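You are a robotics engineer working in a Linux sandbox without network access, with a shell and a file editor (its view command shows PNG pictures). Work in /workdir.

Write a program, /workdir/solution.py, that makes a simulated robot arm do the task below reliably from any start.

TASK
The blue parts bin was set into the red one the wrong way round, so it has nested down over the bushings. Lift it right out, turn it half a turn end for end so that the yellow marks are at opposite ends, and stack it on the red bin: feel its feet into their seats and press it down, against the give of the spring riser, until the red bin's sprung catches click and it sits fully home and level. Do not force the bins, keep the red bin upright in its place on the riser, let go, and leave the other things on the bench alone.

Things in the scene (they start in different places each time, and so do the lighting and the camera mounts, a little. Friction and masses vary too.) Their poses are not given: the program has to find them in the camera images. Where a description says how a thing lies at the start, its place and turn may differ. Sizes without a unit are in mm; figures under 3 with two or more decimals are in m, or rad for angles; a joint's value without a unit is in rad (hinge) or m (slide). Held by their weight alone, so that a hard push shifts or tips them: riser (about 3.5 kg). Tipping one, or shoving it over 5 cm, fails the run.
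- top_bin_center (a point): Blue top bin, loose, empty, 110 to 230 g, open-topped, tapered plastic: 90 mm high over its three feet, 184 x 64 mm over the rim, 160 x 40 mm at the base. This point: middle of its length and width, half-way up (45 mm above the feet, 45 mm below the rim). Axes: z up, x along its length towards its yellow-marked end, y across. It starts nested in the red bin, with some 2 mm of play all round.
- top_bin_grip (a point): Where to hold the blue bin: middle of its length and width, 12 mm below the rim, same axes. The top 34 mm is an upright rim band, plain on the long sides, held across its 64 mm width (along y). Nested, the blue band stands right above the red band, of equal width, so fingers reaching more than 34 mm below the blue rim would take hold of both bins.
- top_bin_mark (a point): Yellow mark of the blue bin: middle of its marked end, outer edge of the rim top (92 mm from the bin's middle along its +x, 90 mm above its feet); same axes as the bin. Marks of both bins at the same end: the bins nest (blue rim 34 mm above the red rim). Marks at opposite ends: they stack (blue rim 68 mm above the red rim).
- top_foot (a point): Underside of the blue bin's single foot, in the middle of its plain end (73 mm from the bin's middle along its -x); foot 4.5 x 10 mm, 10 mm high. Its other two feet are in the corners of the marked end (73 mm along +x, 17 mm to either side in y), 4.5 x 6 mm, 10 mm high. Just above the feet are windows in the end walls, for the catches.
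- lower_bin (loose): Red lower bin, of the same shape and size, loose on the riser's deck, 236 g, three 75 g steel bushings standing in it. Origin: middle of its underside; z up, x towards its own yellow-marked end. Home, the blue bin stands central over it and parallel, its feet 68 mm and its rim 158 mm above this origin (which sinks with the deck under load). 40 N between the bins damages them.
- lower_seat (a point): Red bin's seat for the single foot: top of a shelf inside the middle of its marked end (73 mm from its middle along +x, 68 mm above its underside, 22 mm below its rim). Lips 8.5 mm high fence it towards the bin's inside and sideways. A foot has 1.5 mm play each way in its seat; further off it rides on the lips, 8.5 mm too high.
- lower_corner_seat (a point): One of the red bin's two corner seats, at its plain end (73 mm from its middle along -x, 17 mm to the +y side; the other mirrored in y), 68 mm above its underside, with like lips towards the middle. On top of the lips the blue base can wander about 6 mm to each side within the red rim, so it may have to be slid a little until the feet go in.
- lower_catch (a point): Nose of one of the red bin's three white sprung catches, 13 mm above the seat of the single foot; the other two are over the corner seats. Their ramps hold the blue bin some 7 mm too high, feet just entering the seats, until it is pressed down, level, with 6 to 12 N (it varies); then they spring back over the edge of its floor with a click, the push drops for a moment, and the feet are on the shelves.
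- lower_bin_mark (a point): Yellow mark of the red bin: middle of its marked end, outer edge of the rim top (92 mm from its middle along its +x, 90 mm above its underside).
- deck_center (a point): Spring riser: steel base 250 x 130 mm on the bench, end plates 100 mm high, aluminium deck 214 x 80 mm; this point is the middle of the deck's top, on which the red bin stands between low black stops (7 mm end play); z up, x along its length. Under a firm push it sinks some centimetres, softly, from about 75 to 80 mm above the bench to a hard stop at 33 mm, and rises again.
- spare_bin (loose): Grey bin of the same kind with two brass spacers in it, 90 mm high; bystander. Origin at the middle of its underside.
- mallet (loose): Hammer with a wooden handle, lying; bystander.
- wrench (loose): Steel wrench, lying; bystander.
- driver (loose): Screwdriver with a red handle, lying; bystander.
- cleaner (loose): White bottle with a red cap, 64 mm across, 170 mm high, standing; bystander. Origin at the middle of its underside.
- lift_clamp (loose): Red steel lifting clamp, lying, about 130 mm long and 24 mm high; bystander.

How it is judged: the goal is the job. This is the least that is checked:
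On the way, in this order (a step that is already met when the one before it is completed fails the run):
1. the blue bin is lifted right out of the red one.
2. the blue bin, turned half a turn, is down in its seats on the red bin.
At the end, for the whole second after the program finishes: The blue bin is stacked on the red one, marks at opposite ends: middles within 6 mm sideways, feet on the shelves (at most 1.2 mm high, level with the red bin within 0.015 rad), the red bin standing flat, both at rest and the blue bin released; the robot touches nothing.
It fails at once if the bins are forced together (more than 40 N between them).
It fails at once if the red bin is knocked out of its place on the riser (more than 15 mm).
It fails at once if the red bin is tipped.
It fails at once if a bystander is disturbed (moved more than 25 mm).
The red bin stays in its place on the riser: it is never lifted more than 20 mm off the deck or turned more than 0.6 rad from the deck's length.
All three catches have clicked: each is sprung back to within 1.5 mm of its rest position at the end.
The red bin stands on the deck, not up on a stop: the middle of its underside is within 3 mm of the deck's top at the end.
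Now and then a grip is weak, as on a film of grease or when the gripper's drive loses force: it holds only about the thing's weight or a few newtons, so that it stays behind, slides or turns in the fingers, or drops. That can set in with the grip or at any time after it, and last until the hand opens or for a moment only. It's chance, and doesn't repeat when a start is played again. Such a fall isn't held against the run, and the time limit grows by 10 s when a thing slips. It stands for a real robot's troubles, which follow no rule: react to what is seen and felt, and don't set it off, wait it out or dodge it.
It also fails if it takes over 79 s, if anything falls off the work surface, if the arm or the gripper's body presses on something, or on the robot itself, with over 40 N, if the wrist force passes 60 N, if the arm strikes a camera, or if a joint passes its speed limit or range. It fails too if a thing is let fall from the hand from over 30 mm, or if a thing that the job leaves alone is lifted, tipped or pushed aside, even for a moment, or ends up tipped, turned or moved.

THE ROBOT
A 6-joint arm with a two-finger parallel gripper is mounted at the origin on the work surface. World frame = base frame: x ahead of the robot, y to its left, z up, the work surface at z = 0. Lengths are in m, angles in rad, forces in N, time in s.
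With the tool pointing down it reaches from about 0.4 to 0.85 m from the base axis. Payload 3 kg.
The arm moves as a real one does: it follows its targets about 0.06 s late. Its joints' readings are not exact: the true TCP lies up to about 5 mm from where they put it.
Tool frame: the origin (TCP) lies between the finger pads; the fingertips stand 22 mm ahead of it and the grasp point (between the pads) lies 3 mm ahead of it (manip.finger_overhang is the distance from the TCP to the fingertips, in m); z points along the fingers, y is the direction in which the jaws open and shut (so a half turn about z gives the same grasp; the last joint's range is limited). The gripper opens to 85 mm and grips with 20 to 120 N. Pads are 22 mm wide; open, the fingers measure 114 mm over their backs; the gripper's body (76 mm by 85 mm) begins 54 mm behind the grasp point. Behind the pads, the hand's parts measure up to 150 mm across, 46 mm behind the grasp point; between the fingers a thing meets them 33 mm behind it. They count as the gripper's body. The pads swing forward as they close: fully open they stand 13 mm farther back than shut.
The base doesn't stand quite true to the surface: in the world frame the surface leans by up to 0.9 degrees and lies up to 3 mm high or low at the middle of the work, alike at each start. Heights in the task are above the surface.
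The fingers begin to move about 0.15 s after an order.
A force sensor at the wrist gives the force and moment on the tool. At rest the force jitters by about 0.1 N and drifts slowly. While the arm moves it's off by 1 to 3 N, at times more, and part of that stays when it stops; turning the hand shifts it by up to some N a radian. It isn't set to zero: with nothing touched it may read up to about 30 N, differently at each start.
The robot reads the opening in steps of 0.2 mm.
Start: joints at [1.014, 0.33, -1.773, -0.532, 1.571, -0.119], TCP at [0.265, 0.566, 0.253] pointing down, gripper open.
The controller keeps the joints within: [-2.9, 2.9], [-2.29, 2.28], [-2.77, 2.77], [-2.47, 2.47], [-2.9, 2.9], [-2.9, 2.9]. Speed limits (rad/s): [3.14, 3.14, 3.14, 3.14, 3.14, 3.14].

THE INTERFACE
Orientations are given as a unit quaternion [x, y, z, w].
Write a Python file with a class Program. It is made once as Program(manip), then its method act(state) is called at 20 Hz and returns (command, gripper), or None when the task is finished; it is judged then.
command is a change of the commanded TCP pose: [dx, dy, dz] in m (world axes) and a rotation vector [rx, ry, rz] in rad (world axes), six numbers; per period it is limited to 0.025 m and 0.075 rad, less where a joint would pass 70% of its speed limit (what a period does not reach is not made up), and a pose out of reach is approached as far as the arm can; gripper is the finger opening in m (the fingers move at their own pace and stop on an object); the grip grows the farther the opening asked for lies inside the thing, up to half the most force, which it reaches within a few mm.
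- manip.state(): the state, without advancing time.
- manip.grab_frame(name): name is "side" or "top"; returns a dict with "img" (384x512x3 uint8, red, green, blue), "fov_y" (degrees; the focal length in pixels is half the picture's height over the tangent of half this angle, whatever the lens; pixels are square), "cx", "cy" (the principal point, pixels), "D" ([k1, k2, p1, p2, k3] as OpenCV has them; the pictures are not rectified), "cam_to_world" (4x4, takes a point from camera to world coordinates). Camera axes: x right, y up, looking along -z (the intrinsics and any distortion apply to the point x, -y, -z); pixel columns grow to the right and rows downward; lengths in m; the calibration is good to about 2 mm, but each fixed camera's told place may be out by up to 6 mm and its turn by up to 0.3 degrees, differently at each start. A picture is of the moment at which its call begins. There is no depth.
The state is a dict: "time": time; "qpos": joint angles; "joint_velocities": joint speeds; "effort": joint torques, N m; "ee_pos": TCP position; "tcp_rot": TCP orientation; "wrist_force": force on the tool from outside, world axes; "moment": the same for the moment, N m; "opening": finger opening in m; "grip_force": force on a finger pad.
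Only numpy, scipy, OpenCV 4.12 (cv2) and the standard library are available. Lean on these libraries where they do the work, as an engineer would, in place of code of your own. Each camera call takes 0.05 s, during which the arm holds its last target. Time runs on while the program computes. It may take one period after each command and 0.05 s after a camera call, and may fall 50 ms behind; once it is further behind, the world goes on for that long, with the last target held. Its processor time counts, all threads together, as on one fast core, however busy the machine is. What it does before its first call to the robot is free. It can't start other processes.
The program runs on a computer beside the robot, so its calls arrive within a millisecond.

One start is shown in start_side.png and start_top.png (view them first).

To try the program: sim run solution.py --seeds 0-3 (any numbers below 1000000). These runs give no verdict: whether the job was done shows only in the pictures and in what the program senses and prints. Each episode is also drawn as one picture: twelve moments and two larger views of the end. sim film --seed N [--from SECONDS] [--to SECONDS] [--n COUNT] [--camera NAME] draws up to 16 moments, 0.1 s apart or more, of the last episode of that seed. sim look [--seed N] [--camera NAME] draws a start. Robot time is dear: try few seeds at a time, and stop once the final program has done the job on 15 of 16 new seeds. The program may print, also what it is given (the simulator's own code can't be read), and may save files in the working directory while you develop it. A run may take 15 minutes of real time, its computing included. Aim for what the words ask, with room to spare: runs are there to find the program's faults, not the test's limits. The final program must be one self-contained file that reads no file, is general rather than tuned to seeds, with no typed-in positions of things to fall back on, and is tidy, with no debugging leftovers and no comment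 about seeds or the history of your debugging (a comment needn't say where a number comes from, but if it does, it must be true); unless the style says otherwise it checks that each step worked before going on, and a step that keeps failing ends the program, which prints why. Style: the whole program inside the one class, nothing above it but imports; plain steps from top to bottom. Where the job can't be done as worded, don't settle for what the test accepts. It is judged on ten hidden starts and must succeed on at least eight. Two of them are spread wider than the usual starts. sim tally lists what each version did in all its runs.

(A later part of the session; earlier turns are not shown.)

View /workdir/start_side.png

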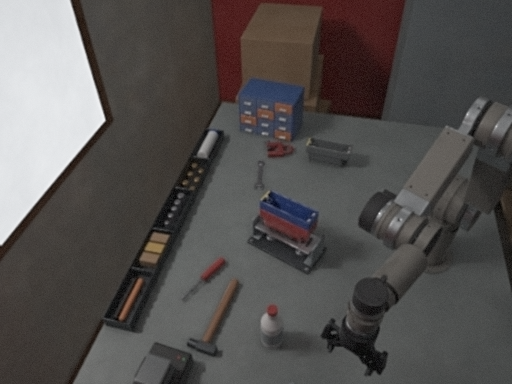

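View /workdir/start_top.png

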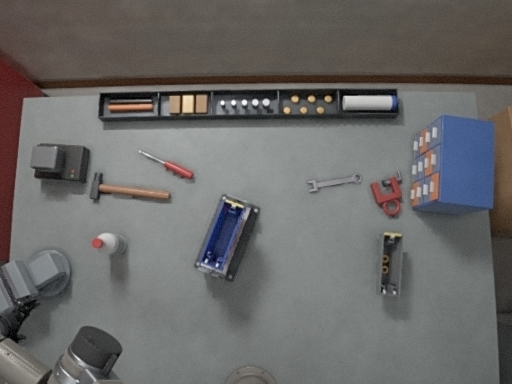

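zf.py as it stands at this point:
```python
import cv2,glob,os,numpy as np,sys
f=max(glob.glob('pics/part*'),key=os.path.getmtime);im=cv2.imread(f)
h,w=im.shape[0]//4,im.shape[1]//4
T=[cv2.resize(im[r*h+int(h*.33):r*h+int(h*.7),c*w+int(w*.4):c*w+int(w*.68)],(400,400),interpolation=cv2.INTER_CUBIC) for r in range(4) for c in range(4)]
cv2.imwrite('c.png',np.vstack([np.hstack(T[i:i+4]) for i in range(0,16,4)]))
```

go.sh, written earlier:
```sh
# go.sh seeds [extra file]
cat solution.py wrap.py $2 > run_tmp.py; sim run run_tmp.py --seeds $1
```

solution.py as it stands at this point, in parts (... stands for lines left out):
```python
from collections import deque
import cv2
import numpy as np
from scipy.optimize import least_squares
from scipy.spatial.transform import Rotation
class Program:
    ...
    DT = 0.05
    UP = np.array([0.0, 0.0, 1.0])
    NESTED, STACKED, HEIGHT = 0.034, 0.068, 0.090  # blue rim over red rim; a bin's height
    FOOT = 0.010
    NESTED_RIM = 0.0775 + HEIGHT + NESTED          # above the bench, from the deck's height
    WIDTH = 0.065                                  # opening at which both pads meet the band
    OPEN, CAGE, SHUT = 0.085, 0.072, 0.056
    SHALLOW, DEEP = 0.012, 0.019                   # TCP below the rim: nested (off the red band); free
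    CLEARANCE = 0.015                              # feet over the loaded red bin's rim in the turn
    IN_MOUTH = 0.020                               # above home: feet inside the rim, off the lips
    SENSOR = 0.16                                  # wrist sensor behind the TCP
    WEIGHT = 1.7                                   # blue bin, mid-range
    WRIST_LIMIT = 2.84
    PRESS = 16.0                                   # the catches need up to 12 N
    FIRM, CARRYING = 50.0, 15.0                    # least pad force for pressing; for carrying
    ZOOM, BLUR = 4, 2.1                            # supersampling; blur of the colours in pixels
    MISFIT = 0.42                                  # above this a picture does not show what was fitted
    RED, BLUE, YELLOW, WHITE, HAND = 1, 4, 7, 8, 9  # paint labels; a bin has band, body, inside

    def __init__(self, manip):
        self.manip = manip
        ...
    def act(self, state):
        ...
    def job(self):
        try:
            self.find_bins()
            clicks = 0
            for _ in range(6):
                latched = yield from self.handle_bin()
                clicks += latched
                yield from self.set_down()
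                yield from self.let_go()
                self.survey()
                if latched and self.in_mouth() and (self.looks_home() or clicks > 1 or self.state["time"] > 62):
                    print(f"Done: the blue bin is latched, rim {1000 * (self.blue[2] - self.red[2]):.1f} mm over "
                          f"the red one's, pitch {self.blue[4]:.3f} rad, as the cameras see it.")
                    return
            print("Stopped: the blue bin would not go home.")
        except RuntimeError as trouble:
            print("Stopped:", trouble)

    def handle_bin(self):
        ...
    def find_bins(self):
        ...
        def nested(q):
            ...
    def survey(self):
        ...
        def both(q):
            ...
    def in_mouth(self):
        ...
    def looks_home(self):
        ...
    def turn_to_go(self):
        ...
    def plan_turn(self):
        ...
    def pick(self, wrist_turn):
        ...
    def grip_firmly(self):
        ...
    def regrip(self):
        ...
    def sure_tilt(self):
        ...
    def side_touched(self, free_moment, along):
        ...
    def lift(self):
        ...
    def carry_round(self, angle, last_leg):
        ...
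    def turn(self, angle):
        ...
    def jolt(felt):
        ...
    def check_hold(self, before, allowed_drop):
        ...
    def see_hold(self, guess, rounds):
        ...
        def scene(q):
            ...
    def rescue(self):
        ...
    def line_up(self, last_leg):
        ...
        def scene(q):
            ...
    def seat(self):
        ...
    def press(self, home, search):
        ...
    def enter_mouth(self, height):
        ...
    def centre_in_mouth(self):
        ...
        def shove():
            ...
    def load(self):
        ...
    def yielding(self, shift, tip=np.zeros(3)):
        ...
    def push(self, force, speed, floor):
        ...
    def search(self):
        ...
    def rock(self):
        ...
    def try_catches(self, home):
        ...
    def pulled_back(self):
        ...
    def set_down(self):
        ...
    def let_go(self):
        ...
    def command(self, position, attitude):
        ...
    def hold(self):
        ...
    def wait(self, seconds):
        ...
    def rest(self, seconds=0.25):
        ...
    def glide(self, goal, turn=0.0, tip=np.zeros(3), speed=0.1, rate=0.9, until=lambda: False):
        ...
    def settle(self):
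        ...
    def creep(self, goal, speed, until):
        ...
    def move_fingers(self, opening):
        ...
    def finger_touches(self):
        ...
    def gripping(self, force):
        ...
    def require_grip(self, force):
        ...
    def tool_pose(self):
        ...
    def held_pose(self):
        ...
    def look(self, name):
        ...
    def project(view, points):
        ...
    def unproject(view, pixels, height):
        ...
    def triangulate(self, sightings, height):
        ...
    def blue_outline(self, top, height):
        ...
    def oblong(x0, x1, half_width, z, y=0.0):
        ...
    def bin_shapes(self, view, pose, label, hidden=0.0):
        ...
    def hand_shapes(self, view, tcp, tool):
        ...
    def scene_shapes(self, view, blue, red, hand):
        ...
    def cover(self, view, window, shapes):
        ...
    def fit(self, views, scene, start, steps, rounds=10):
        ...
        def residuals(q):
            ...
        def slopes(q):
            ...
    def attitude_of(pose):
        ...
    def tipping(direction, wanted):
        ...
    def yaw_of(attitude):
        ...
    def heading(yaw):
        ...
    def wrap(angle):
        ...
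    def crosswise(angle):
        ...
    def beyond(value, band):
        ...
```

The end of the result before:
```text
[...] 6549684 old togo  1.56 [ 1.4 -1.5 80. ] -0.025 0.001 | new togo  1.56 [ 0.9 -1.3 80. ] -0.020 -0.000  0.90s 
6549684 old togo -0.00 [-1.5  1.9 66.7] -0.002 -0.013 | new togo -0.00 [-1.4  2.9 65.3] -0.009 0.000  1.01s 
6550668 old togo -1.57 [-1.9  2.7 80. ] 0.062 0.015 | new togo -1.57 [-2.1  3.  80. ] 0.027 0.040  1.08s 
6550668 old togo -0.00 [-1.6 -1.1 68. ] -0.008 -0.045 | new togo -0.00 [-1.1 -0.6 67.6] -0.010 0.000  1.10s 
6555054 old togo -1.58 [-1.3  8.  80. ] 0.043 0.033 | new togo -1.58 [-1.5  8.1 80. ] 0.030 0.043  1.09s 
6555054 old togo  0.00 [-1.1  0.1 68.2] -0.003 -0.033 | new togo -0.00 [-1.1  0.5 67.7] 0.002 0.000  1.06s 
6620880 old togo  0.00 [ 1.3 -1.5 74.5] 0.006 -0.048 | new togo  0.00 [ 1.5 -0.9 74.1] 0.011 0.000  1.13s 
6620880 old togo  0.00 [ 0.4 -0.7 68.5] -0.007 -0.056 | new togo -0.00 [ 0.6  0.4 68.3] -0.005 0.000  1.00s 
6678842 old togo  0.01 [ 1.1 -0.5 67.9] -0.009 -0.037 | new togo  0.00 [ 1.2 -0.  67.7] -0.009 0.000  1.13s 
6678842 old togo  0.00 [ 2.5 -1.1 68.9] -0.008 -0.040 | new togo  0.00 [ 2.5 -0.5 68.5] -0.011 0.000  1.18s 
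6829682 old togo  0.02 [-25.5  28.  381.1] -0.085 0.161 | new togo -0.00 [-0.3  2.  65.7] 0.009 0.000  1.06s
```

```bash
cd /workdir && python3 - <<'E'
s=open('solution.py').read()
s=s.replace("""                if latched and self.in_mouth() and (self.looks_home() or clicks > 1 or self.state["time"] > 62):
""","""                late = self.state["time"] > self.LAST_RETRY
                if latched and self.in_mouth() and (self.looks_home() or clicks > 1 or late):
""")
s=s.replace("""    FIRM, CARRYING =""","""    LAST_RETRY = 57.0                              # later, no time is left to press again on a doubt
    FIRM, CARRYING =""",1)
open('solution.py','w').write(s)
E
sh go.sh 328; sh go.sh 314; sh go.sh 318
```

```text
seed 328: ran (34.38 s, 1.33 s of it while the program computed)
  peaks (forces smoothed over 0.04 s; joint_speed as a share of its limit): {'wrist_N': 16.78, 'joint_speed': 0.41}
  printed:
      fit find_bins [ 489.2 -186.2 6224.4] 0.18
      picked: offset [-0.4 -6.5  0. ] q6 -0.49 open 63.0
      hold -1/-2/2/21 -1/-1/-3/21 -2/-0/29/21 0/-2/19/23 -0/-3/30/24 1/-3/25 2/-3/23 1/1/23 1/-1/22 -3/-1/21 -5/-2/-4/21 -6/-2/-12/22 -6/2/1/21 -6/4/31/21 -6/3/47/21 -5/4/56/22
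      fit line_up [5.9 1.3 1.3 7.7 0.8] 0.20
      wall True -7.8
      wall True 6.5
      pull F [-0.9  0.4 -2. ] Mc(cNm) [ -5.3 -20.   -0.1] tilt(mrad) [-5.   0.3] moved [ -0.4   1.5 -26.6]
      times pick 0.0 lift 7.9 turn 9.7 line_up 14.6 seat 15.1 centre_in_mouth 17.3 rock 24.2 try_catches 25.4 set_down 27.8 let_go 28.5
      fit survey [ 487.6 -197.5  232.6 3087.1    1.9  -46.2    3.9   -0.8] 0.23
      fit survey [ 487.6 -196.9  232.2 3087.6    3.1    3.7   -0.9] 0.24
      survey: along -0.1 across 3.0 dz 67.3 (vs rest 67.3) togo -0.002 pitch 0.003 roll 0.000
    Done: the blue bin is latched, rim 67.3 mm over the red one's, pitch 0.003 rad, as the cameras see it.
seed 328 drawn, picture: /workdir/pics/film_41_328.png
1 run
seed 314: ran (52.19 s, 2.64 s of it while the program computed)
  peaks (forces smoothed over 0.04 s; joint_speed as a share of its limit): {'wrist_N': 16.32, 'joint_speed': 0.41}
  printed:
      fit find_bins [595.5 -16.   49.7] 0.07
      picked: offset [ 0.2 -3.4  0. ] q6 -0.22 open 63.0
      hold 1/-1/7/10 0/-0/22/11 -1/-0/46/12 -1/-1/67/12 2/-3/13 5/-9/13 2/-6/13 -0/-5/12 -3/-6/12
      fit line_up [2.1 5.7 0.3 2.3 2. ] 0.12
      times pick 0.0 lift 7.3 turn 9.1 line_up 11.7 set_down 12.3 let_go 13.9
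      fit survey [ 595.5  -20.3  247.3 4784.2   29.2  -32.6    0.3    0.7] 0.16
      survey: along 3.2 across -1.4 dz 80.0 (vs rest 80.0) togo -1.591 pitch 0.029 roll -0.033
      picked: offset [-4.4 -3.7  0. ] q6 -1.81 open 63.4
      hold 1/-2/11 2/0/12 1/-1/13 -2/-4/13 -4/-1/-57/15 -2/1/-46/14 0/2/-15/12 1/2/0/12 1/2/20/12
      fit line_up [-1.   2.3 -0.4  2.7 -5.5] 0.11
      wall True 5.0
      wall True -10.4
      pull F [-0.6 -0.1 -2. ] Mc(cNm) [ 11.5 -15.8   1.2] tilt(mrad) [-7.5 -0.2] moved [ -0.6  -3.4 -30. ]
      times pick 17.2 lift 28.9 turn 29.7 line_up 32.2 seat 32.7 centre_in_mouth 34.5 rock 41.9 try_catches 43.1 set_down 45.2 let_go 46.0
      fit survey [ 592.3  -21.3  233.9 3189.4   10.6  -28.9    1.9   -0.4] 0.11
      fit survey [ 592.4  -21.2  233.2 3190.3   10.3    2.    -0.6] 0.11
      survey: along 0.5 across -2.1 dz 66.5 (vs rest 66.5) togo 0.003 pitch 0.010 roll 0.000
    Done: the blue bin is latched, rim 66.5 mm over the red one's, pitch 0.010 rad, as the cameras see it.
seed 314 drawn, picture: /workdir/pics/film_42_314.png
1 run
seed 318: ran (34.31 s, 1.71 s of it while the program computed)
  peaks (forces smoothed over 0.04 s; joint_speed as a share of its limit): {'wrist_N': 14.96, 'joint_speed': 0.41}
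  printed:
      fit find_bins [ 607.   156.9 5918.6] 0.13
      picked: offset [-2.5 -6.6  0. ] q6 0.48 open 63.0
      hold -2/-2/44/16 -1/-0/23/16 -1/-1/15/16 0/-1/-9/14 1/-2/-33/13 1/-3/-47/14 1/-4/-71/17 -1/-5/-68/19 -2/-1/19 -2/-2/23 -0/-4/22 2/-3/21 2/-3/19 1/-4/17 2/-4/3/16 2/-4/0/16
      fit line_up [-3.1 -1.6  3.4  0.1 -2.5] 0.15
      wall True 1.1
      wall True -9.6
      wall True 5.8
      pull F [-0.4  0.2 -2.5] Mc(cNm) [-13.2 -16.5   3.3] tilt(mrad) [ 0.1 -0. ] moved [ -1.7  -0.8 -27. ]
      times pick 0.0 lift 6.9 turn 8.7 line_up 13.7 seat 14.4 centre_in_mouth 15.8 rock 23.9 try_catches 25.1 set_down 27.3 let_go 28.1
      fit survey [ 605.1  153.   233.5 2783.4    6.3   -8.5    3.8   -8.2] 0.14
      fit survey [ 605.1  153.   233.5 2783.5    6.3    3.8   -8.2] 0.14
      survey: along -1.9 across 1.3 dz 67.3 (vs rest 67.3) togo -0.002 pitch 0.006 roll 0.000
    Done: the blue bin is latched, rim 67.3 mm over the red one's, pitch 0.006 rad, as the cameras see it.
seed 318 drawn, picture: /workdir/pics/film_43_318.png
1 run
```

```bash
cd /workdir && awk 'length>120{print FNR": "length}' solution.py; md5sum solution.py; sim run solution.py --seeds 400-403 | grep -v drawn
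```

```text
13e807a1ed270d51cb0dbb48144eef1a  solution.py
seed 400: ran (51.18 s, 2.38 s of it while the program computed)
  peaks (forces smoothed over 0.04 s; joint_speed as a share of its limit): {'wrist_N': 14.73, 'joint_speed': 0.41}
  printed:
    Done: the blue bin is latched, rim 68.6 mm over the red one's, pitch 0.003 rad, as the cameras see it.
seed 401: ran (51.07 s, 2.47 s of it while the program computed)
  peaks (forces smoothed over 0.04 s; joint_speed as a share of its limit): {'wrist_N': 16.64, 'joint_speed': 0.52}
  printed:
    Trouble: no firm grip, gripping again
    Done: the blue bin is latched, rim 68.5 mm over the red one's, pitch 0.004 rad, as the cameras see it.
seed 402: ran (35.45 s, 1.15 s of it while the program computed)
  peaks (forces smoothed over 0.04 s; joint_speed as a share of its limit): {'wrist_N': 16.85, 'joint_speed': 0.41}
  printed:
    Trouble: no firm grip, gripping again
    Done: the blue bin is latched, rim 67.1 mm over the red one's, pitch 0.009 rad, as the cameras see it.
seed 403: ran (51.56 s, 2.51 s of it while the program computed)
  peaks (forces smoothed over 0.04 s; joint_speed as a share of its limit): {'wrist_N': 16.56, 'joint_speed': 0.41}
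  printed:
    Done: the blue bin is latched, rim 67.2 mm over the red one's, pitch -0.013 rad, as the cameras see it.
4 run
```

```bash
cd /workdir && sim run solution.py --seeds 404-407 | grep -v drawn
```

```text
seed 404: ran (34.7 s, 1.3 s of it while the program computed)
  peaks (forces smoothed over 0.04 s; joint_speed as a share of its limit): {'wrist_N': 15.01, 'joint_speed': 0.41}
  printed:
    Done: the blue bin is latched, rim 67.0 mm over the red one's, pitch -0.012 rad, as the cameras see it.
seed 405: ran (34.78 s, 1.52 s of it while the program computed)
  peaks (forces smoothed over 0.04 s; joint_speed as a share of its limit): {'wrist_N': 15.61, 'joint_speed': 0.41}
  printed:
    Done: the blue bin is latched, rim 66.2 mm over the red one's, pitch 0.023 rad, as the cameras see it.
seed 406: ran (53.13 s, 2.02 s of it while the program computed)
  peaks (forces smoothed over 0.04 s; joint_speed as a share of its limit): {'wrist_N': 15.64, 'joint_speed': 0.41}
  printed:
    Trouble: no firm grip, gripping again
    Done: the blue bin is latched, rim 68.1 mm over the red one's, pitch -0.006 rad, as the cameras see it.
seed 407: ran (50.77 s, 2.37 s of it while the program computed)
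  peaks (forces smoothed over 0.04 s; joint_speed as a share of its limit): {'wrist_N': 15.73, 'joint_speed': 0.41}
  printed:
    Done: the blue bin is latched, rim 67.4 mm over the red one's, pitch -0.005 rad, as the cameras see it.
4 run
```

```bash
cd /workdir && sim run solution.py --seeds 408-411 | grep -v drawn
```

```text
seed 408: ran (51.55 s, 2.6 s of it while the program computed)
  peaks (forces smoothed over 0.04 s; joint_speed as a share of its limit): {'wrist_N': 16.67, 'joint_speed': 0.41}
  printed:
    Done: the blue bin is latched, rim 68.9 mm over the red one's, pitch 0.003 rad, as the cameras see it.
seed 409: ran (52.03 s, 2.48 s of it while the program computed)
  peaks (forces smoothed over 0.04 s; joint_speed as a share of its limit): {'wrist_N': 15.76, 'joint_speed': 0.41}
  printed:
    Done: the blue bin is latched, rim 67.8 mm over the red one's, pitch -0.018 rad, as the cameras see it.
seed 410: ran (33.62 s, 1.32 s of it while the program computed)
  peaks (forces smoothed over 0.04 s; joint_speed as a share of its limit): {'wrist_N': 17.24, 'joint_speed': 0.41}
  printed:
    Done: the blue bin is latched, rim 66.8 mm over the red one's, pitch 0.019 rad, as the cameras see it.
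seed 411: ran (51.23 s, 2.78 s of it while the program computed)
  peaks (forces smoothed over 0.04 s; joint_speed as a share of its limit): {'wrist_N': 15.32, 'joint_speed': 0.41}
  printed:
    Done: the blue bin is latched, rim 66.7 mm over the red one's, pitch -0.015 rad, as the cameras see it.
4 run
```

```bash
cd /workdir && sim run solution.py --seeds 412-415 | grep -v drawn; sim tally | tail -8; ls pics | grep -E '_4[01][0-9]\.png'
```

```text
seed 412: ran (33.94 s, 1.29 s of it while the program computed)
  peaks (forces smoothed over 0.04 s; joint_speed as a share of its limit): {'wrist_N': 16.79, 'joint_speed': 0.41}
  printed:
    Done: the blue bin is latched, rim 66.3 mm over the red one's, pitch 0.026 rad, as the cameras see it.
seed 413: ran (50.47 s, 2.52 s of it while the program computed)
  peaks (forces smoothed over 0.04 s; joint_speed as a share of its limit): {'wrist_N': 16.29, 'joint_speed': 0.41}
  printed:
    Done: the blue bin is latched, rim 66.8 mm over the red one's, pitch -0.030 rad, as the cameras see it.
seed 414: ran (52.13 s, 2.48 s of it while the program computed)
  peaks (forces smoothed over 0.04 s; joint_speed as a share of its limit): {'wrist_N': 16.59, 'joint_speed': 0.41}
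  printed:
    Done: the blue bin is latched, rim 68.4 mm over the red one's, pitch 0.008 rad, as the cameras see it.
seed 415: ran (54.08 s, 2.17 s of it while the program computed)
  peaks (forces smoothed over 0.04 s; joint_speed as a share of its limit): {'wrist_N': 16.95, 'joint_speed': 0.41}
  printed:
    Trouble: no firm grip, gripping again
    Done: the blue bin is latched, rim 68.0 mm over the red one's, pitch -0.006 rad, as the cameras see it.
4 run
version 20, run_tmp.py: 4 runs, on seeds 100-103; peak wrist force 17 N, highest fall 0 mm, largest shift of a thing to be left alone 4 mm
version 21, run_tmp.py: 4 runs, on seeds 104-107; peak wrist force 16 N, highest fall 0 mm, largest shift of a thing to be left alone 2 mm
version 22, run_tmp.py: 1 runs, on seeds 100; peak wrist force 16 N, highest fall 0 mm, largest shift of a thing to be left alone 1 mm
version 23, run_tmp.py: 1 runs, on seeds 100; peak wrist force 16 N, highest fall 0 mm, largest shift of a thing to be left alone 1 mm
version 24, solution.py: 4 runs, on seeds 200-203; peak wrist force 16 N, highest fall 12 mm, largest shift of a thing to be left alone 3 mm
version 25, run_tmp.py: 1 runs, on seeds 201; peak wrist force 17 N, highest fall 0 mm, largest shift of a thing to be left alone 2 mm
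version 26, run_tmp.py: 3 runs, on seeds 314,318,328; peak wrist force 17 N, highest fall 0 mm, largest shift of a thing to be left alone 2 mm
version 27, solution.py as it stands: 16 runs, on seeds 400-415; peak wrist force 17 N, highest fall 0 mm, largest shift of a thing to be left alone 5 mm
film_47_400.png
film_47_401.png
film_47_402.png
film_47_403.png
film_51_404.png
film_51_405.png
film_51_406.png
film_51_407.png
film_55_408.png
film_55_409.png
film_55_410.png
film_55_411.png
film_59_412.png
film_59_413.png
film_59_414.png
film_59_415.png
```

```bash
cd /workdir && python3 - <<'E'
import cv2,glob,numpy as np
T=[]
for s in range(400,416):
    im=cv2.imread(glob.glob(f'pics/film_*_{s}.png')[0]); H=im.shape[0]
    row=[]
    for v,(x0,x1,y0,y1) in((im[H-450:,:600],(170,430,140,330)),(im[H-450:,600:],(220,400,150,330))):
        f=v.astype(np.float32);b=cv2.GaussianBlur((f[...,0]-f[...,1])/(f[...,0]+20),(0,0),9)[y0:y1,x0:x1]
        y,x=np.unravel_index(b.argmax(),b.shape);x+=x0;y+=y0+(0 if not row else 18)
        c=cv2.resize(v[y-58:y+58,x-58:x+58],(225,225),interpolation=cv2.INTER_CUBIC);row.append(cv2.convertScaleAbs(c,alpha=1.3))
    t=np.hstack(row);cv2.putText(t,str(s),(4,16),0,.55,(0,255,255),2);T.append(t)
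cv2.imwrite('ends.png',np.vstack([np.hstack(T[i:i+4]) for i in range(0,16,4)]))
E
for s in 200 203; do sim film --seed $s --from 11.6 --to 14.6 --n 16 --camera side; python3 zf.py; cp c.png z$s.png; done; python3 -c "
import cv2,numpy as np
cv2.imwrite('c.png',cv2.resize(np.hstack([cv2.imread('z200.png'),cv2.imread('z203.png')]),None,fx=.6,fy=.6,interpolation=cv2.INTER_AREA))"
```

View /workdir/ends.png

View /workdir/c.png

```text
picture: /workdir/pics/part_3_200.png
picture: /workdir/pics/part_4_203.png
```

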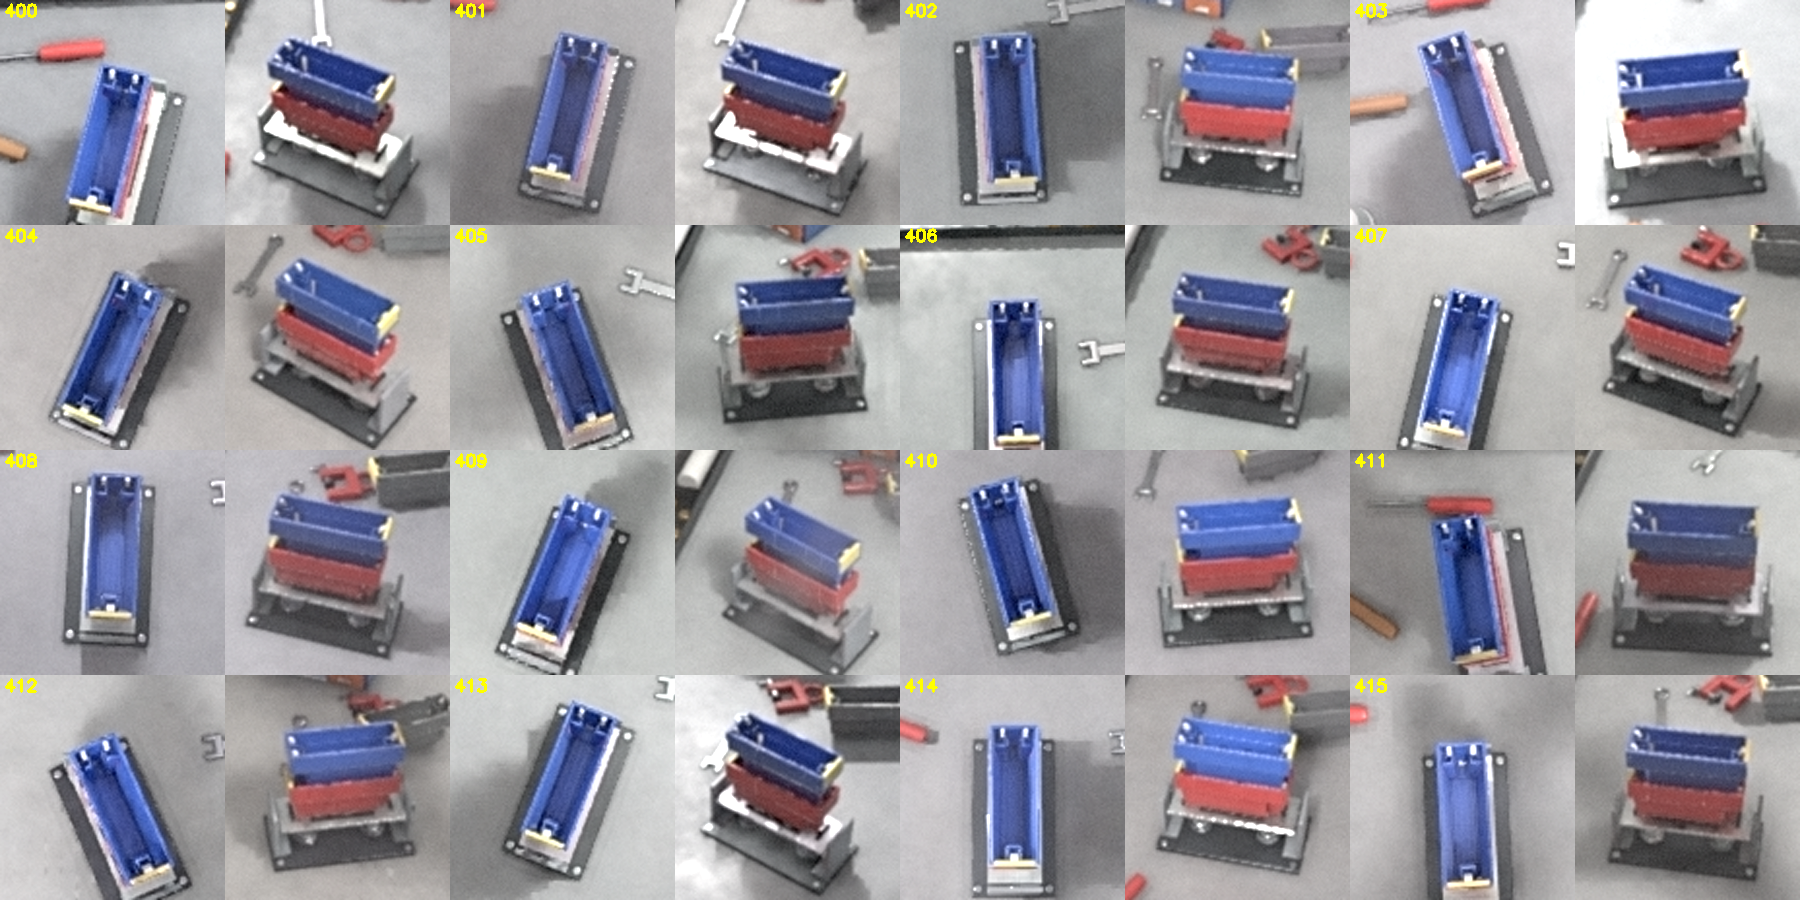

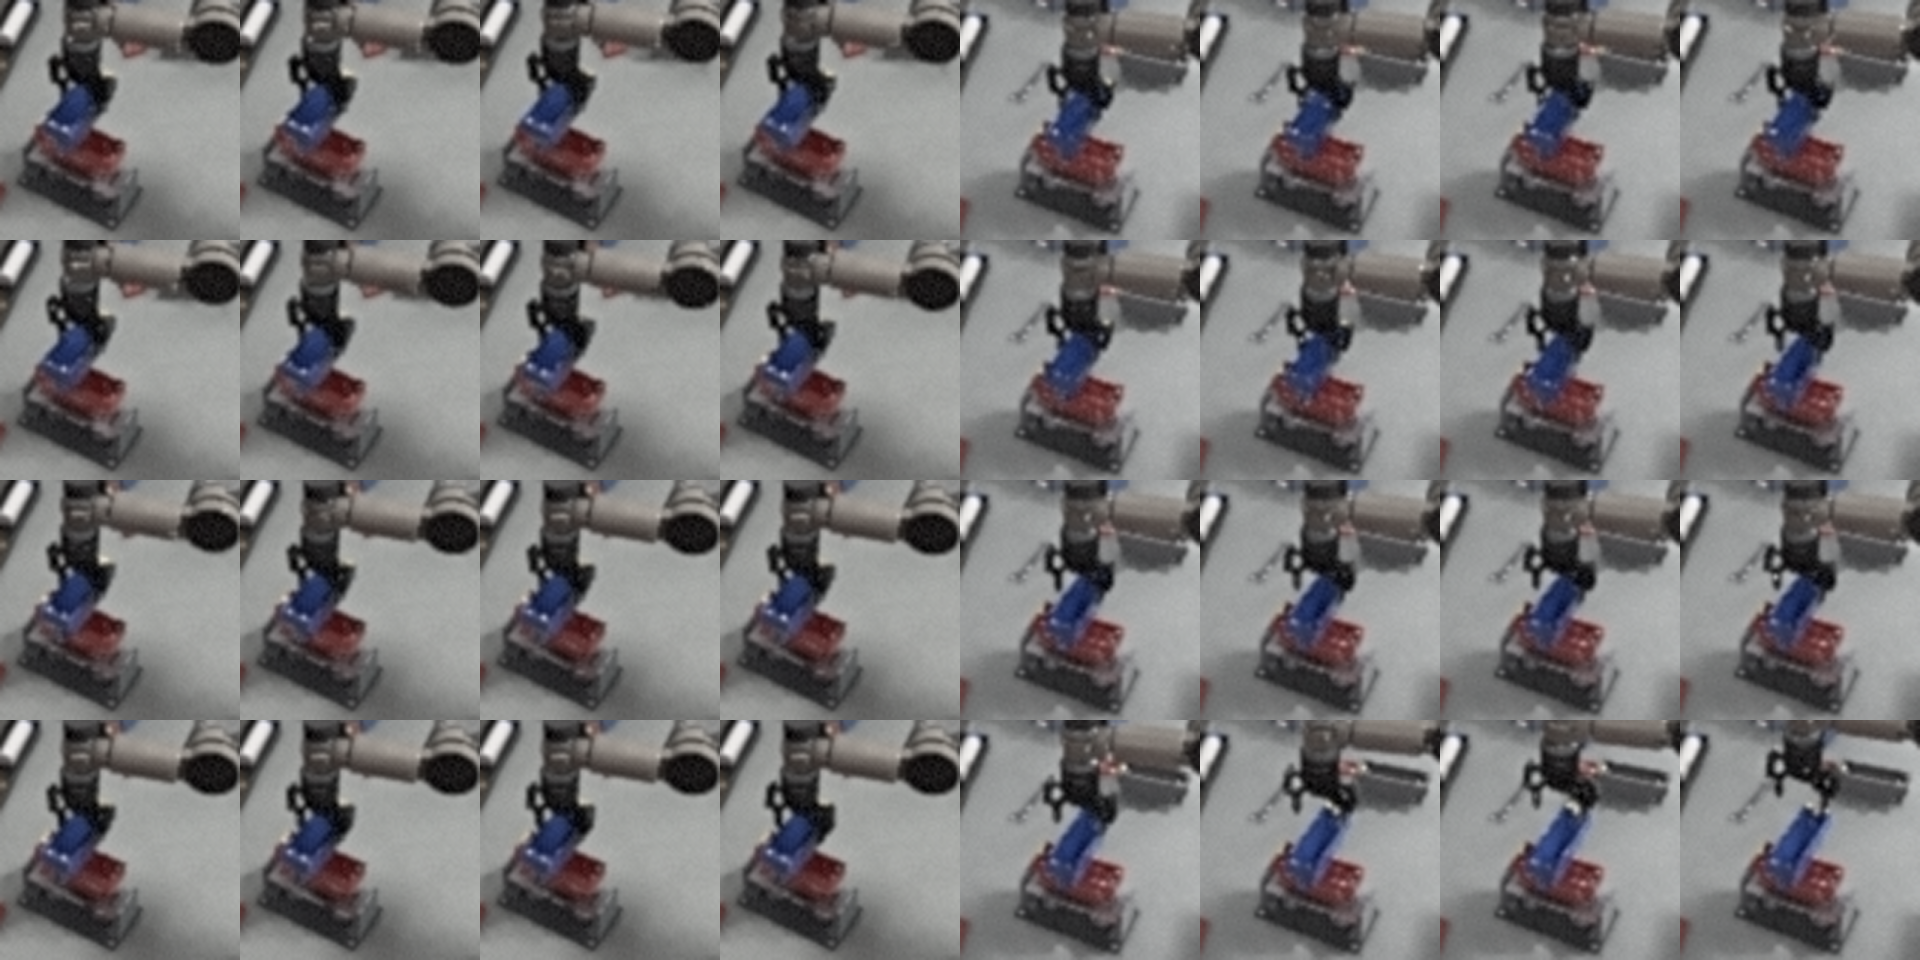

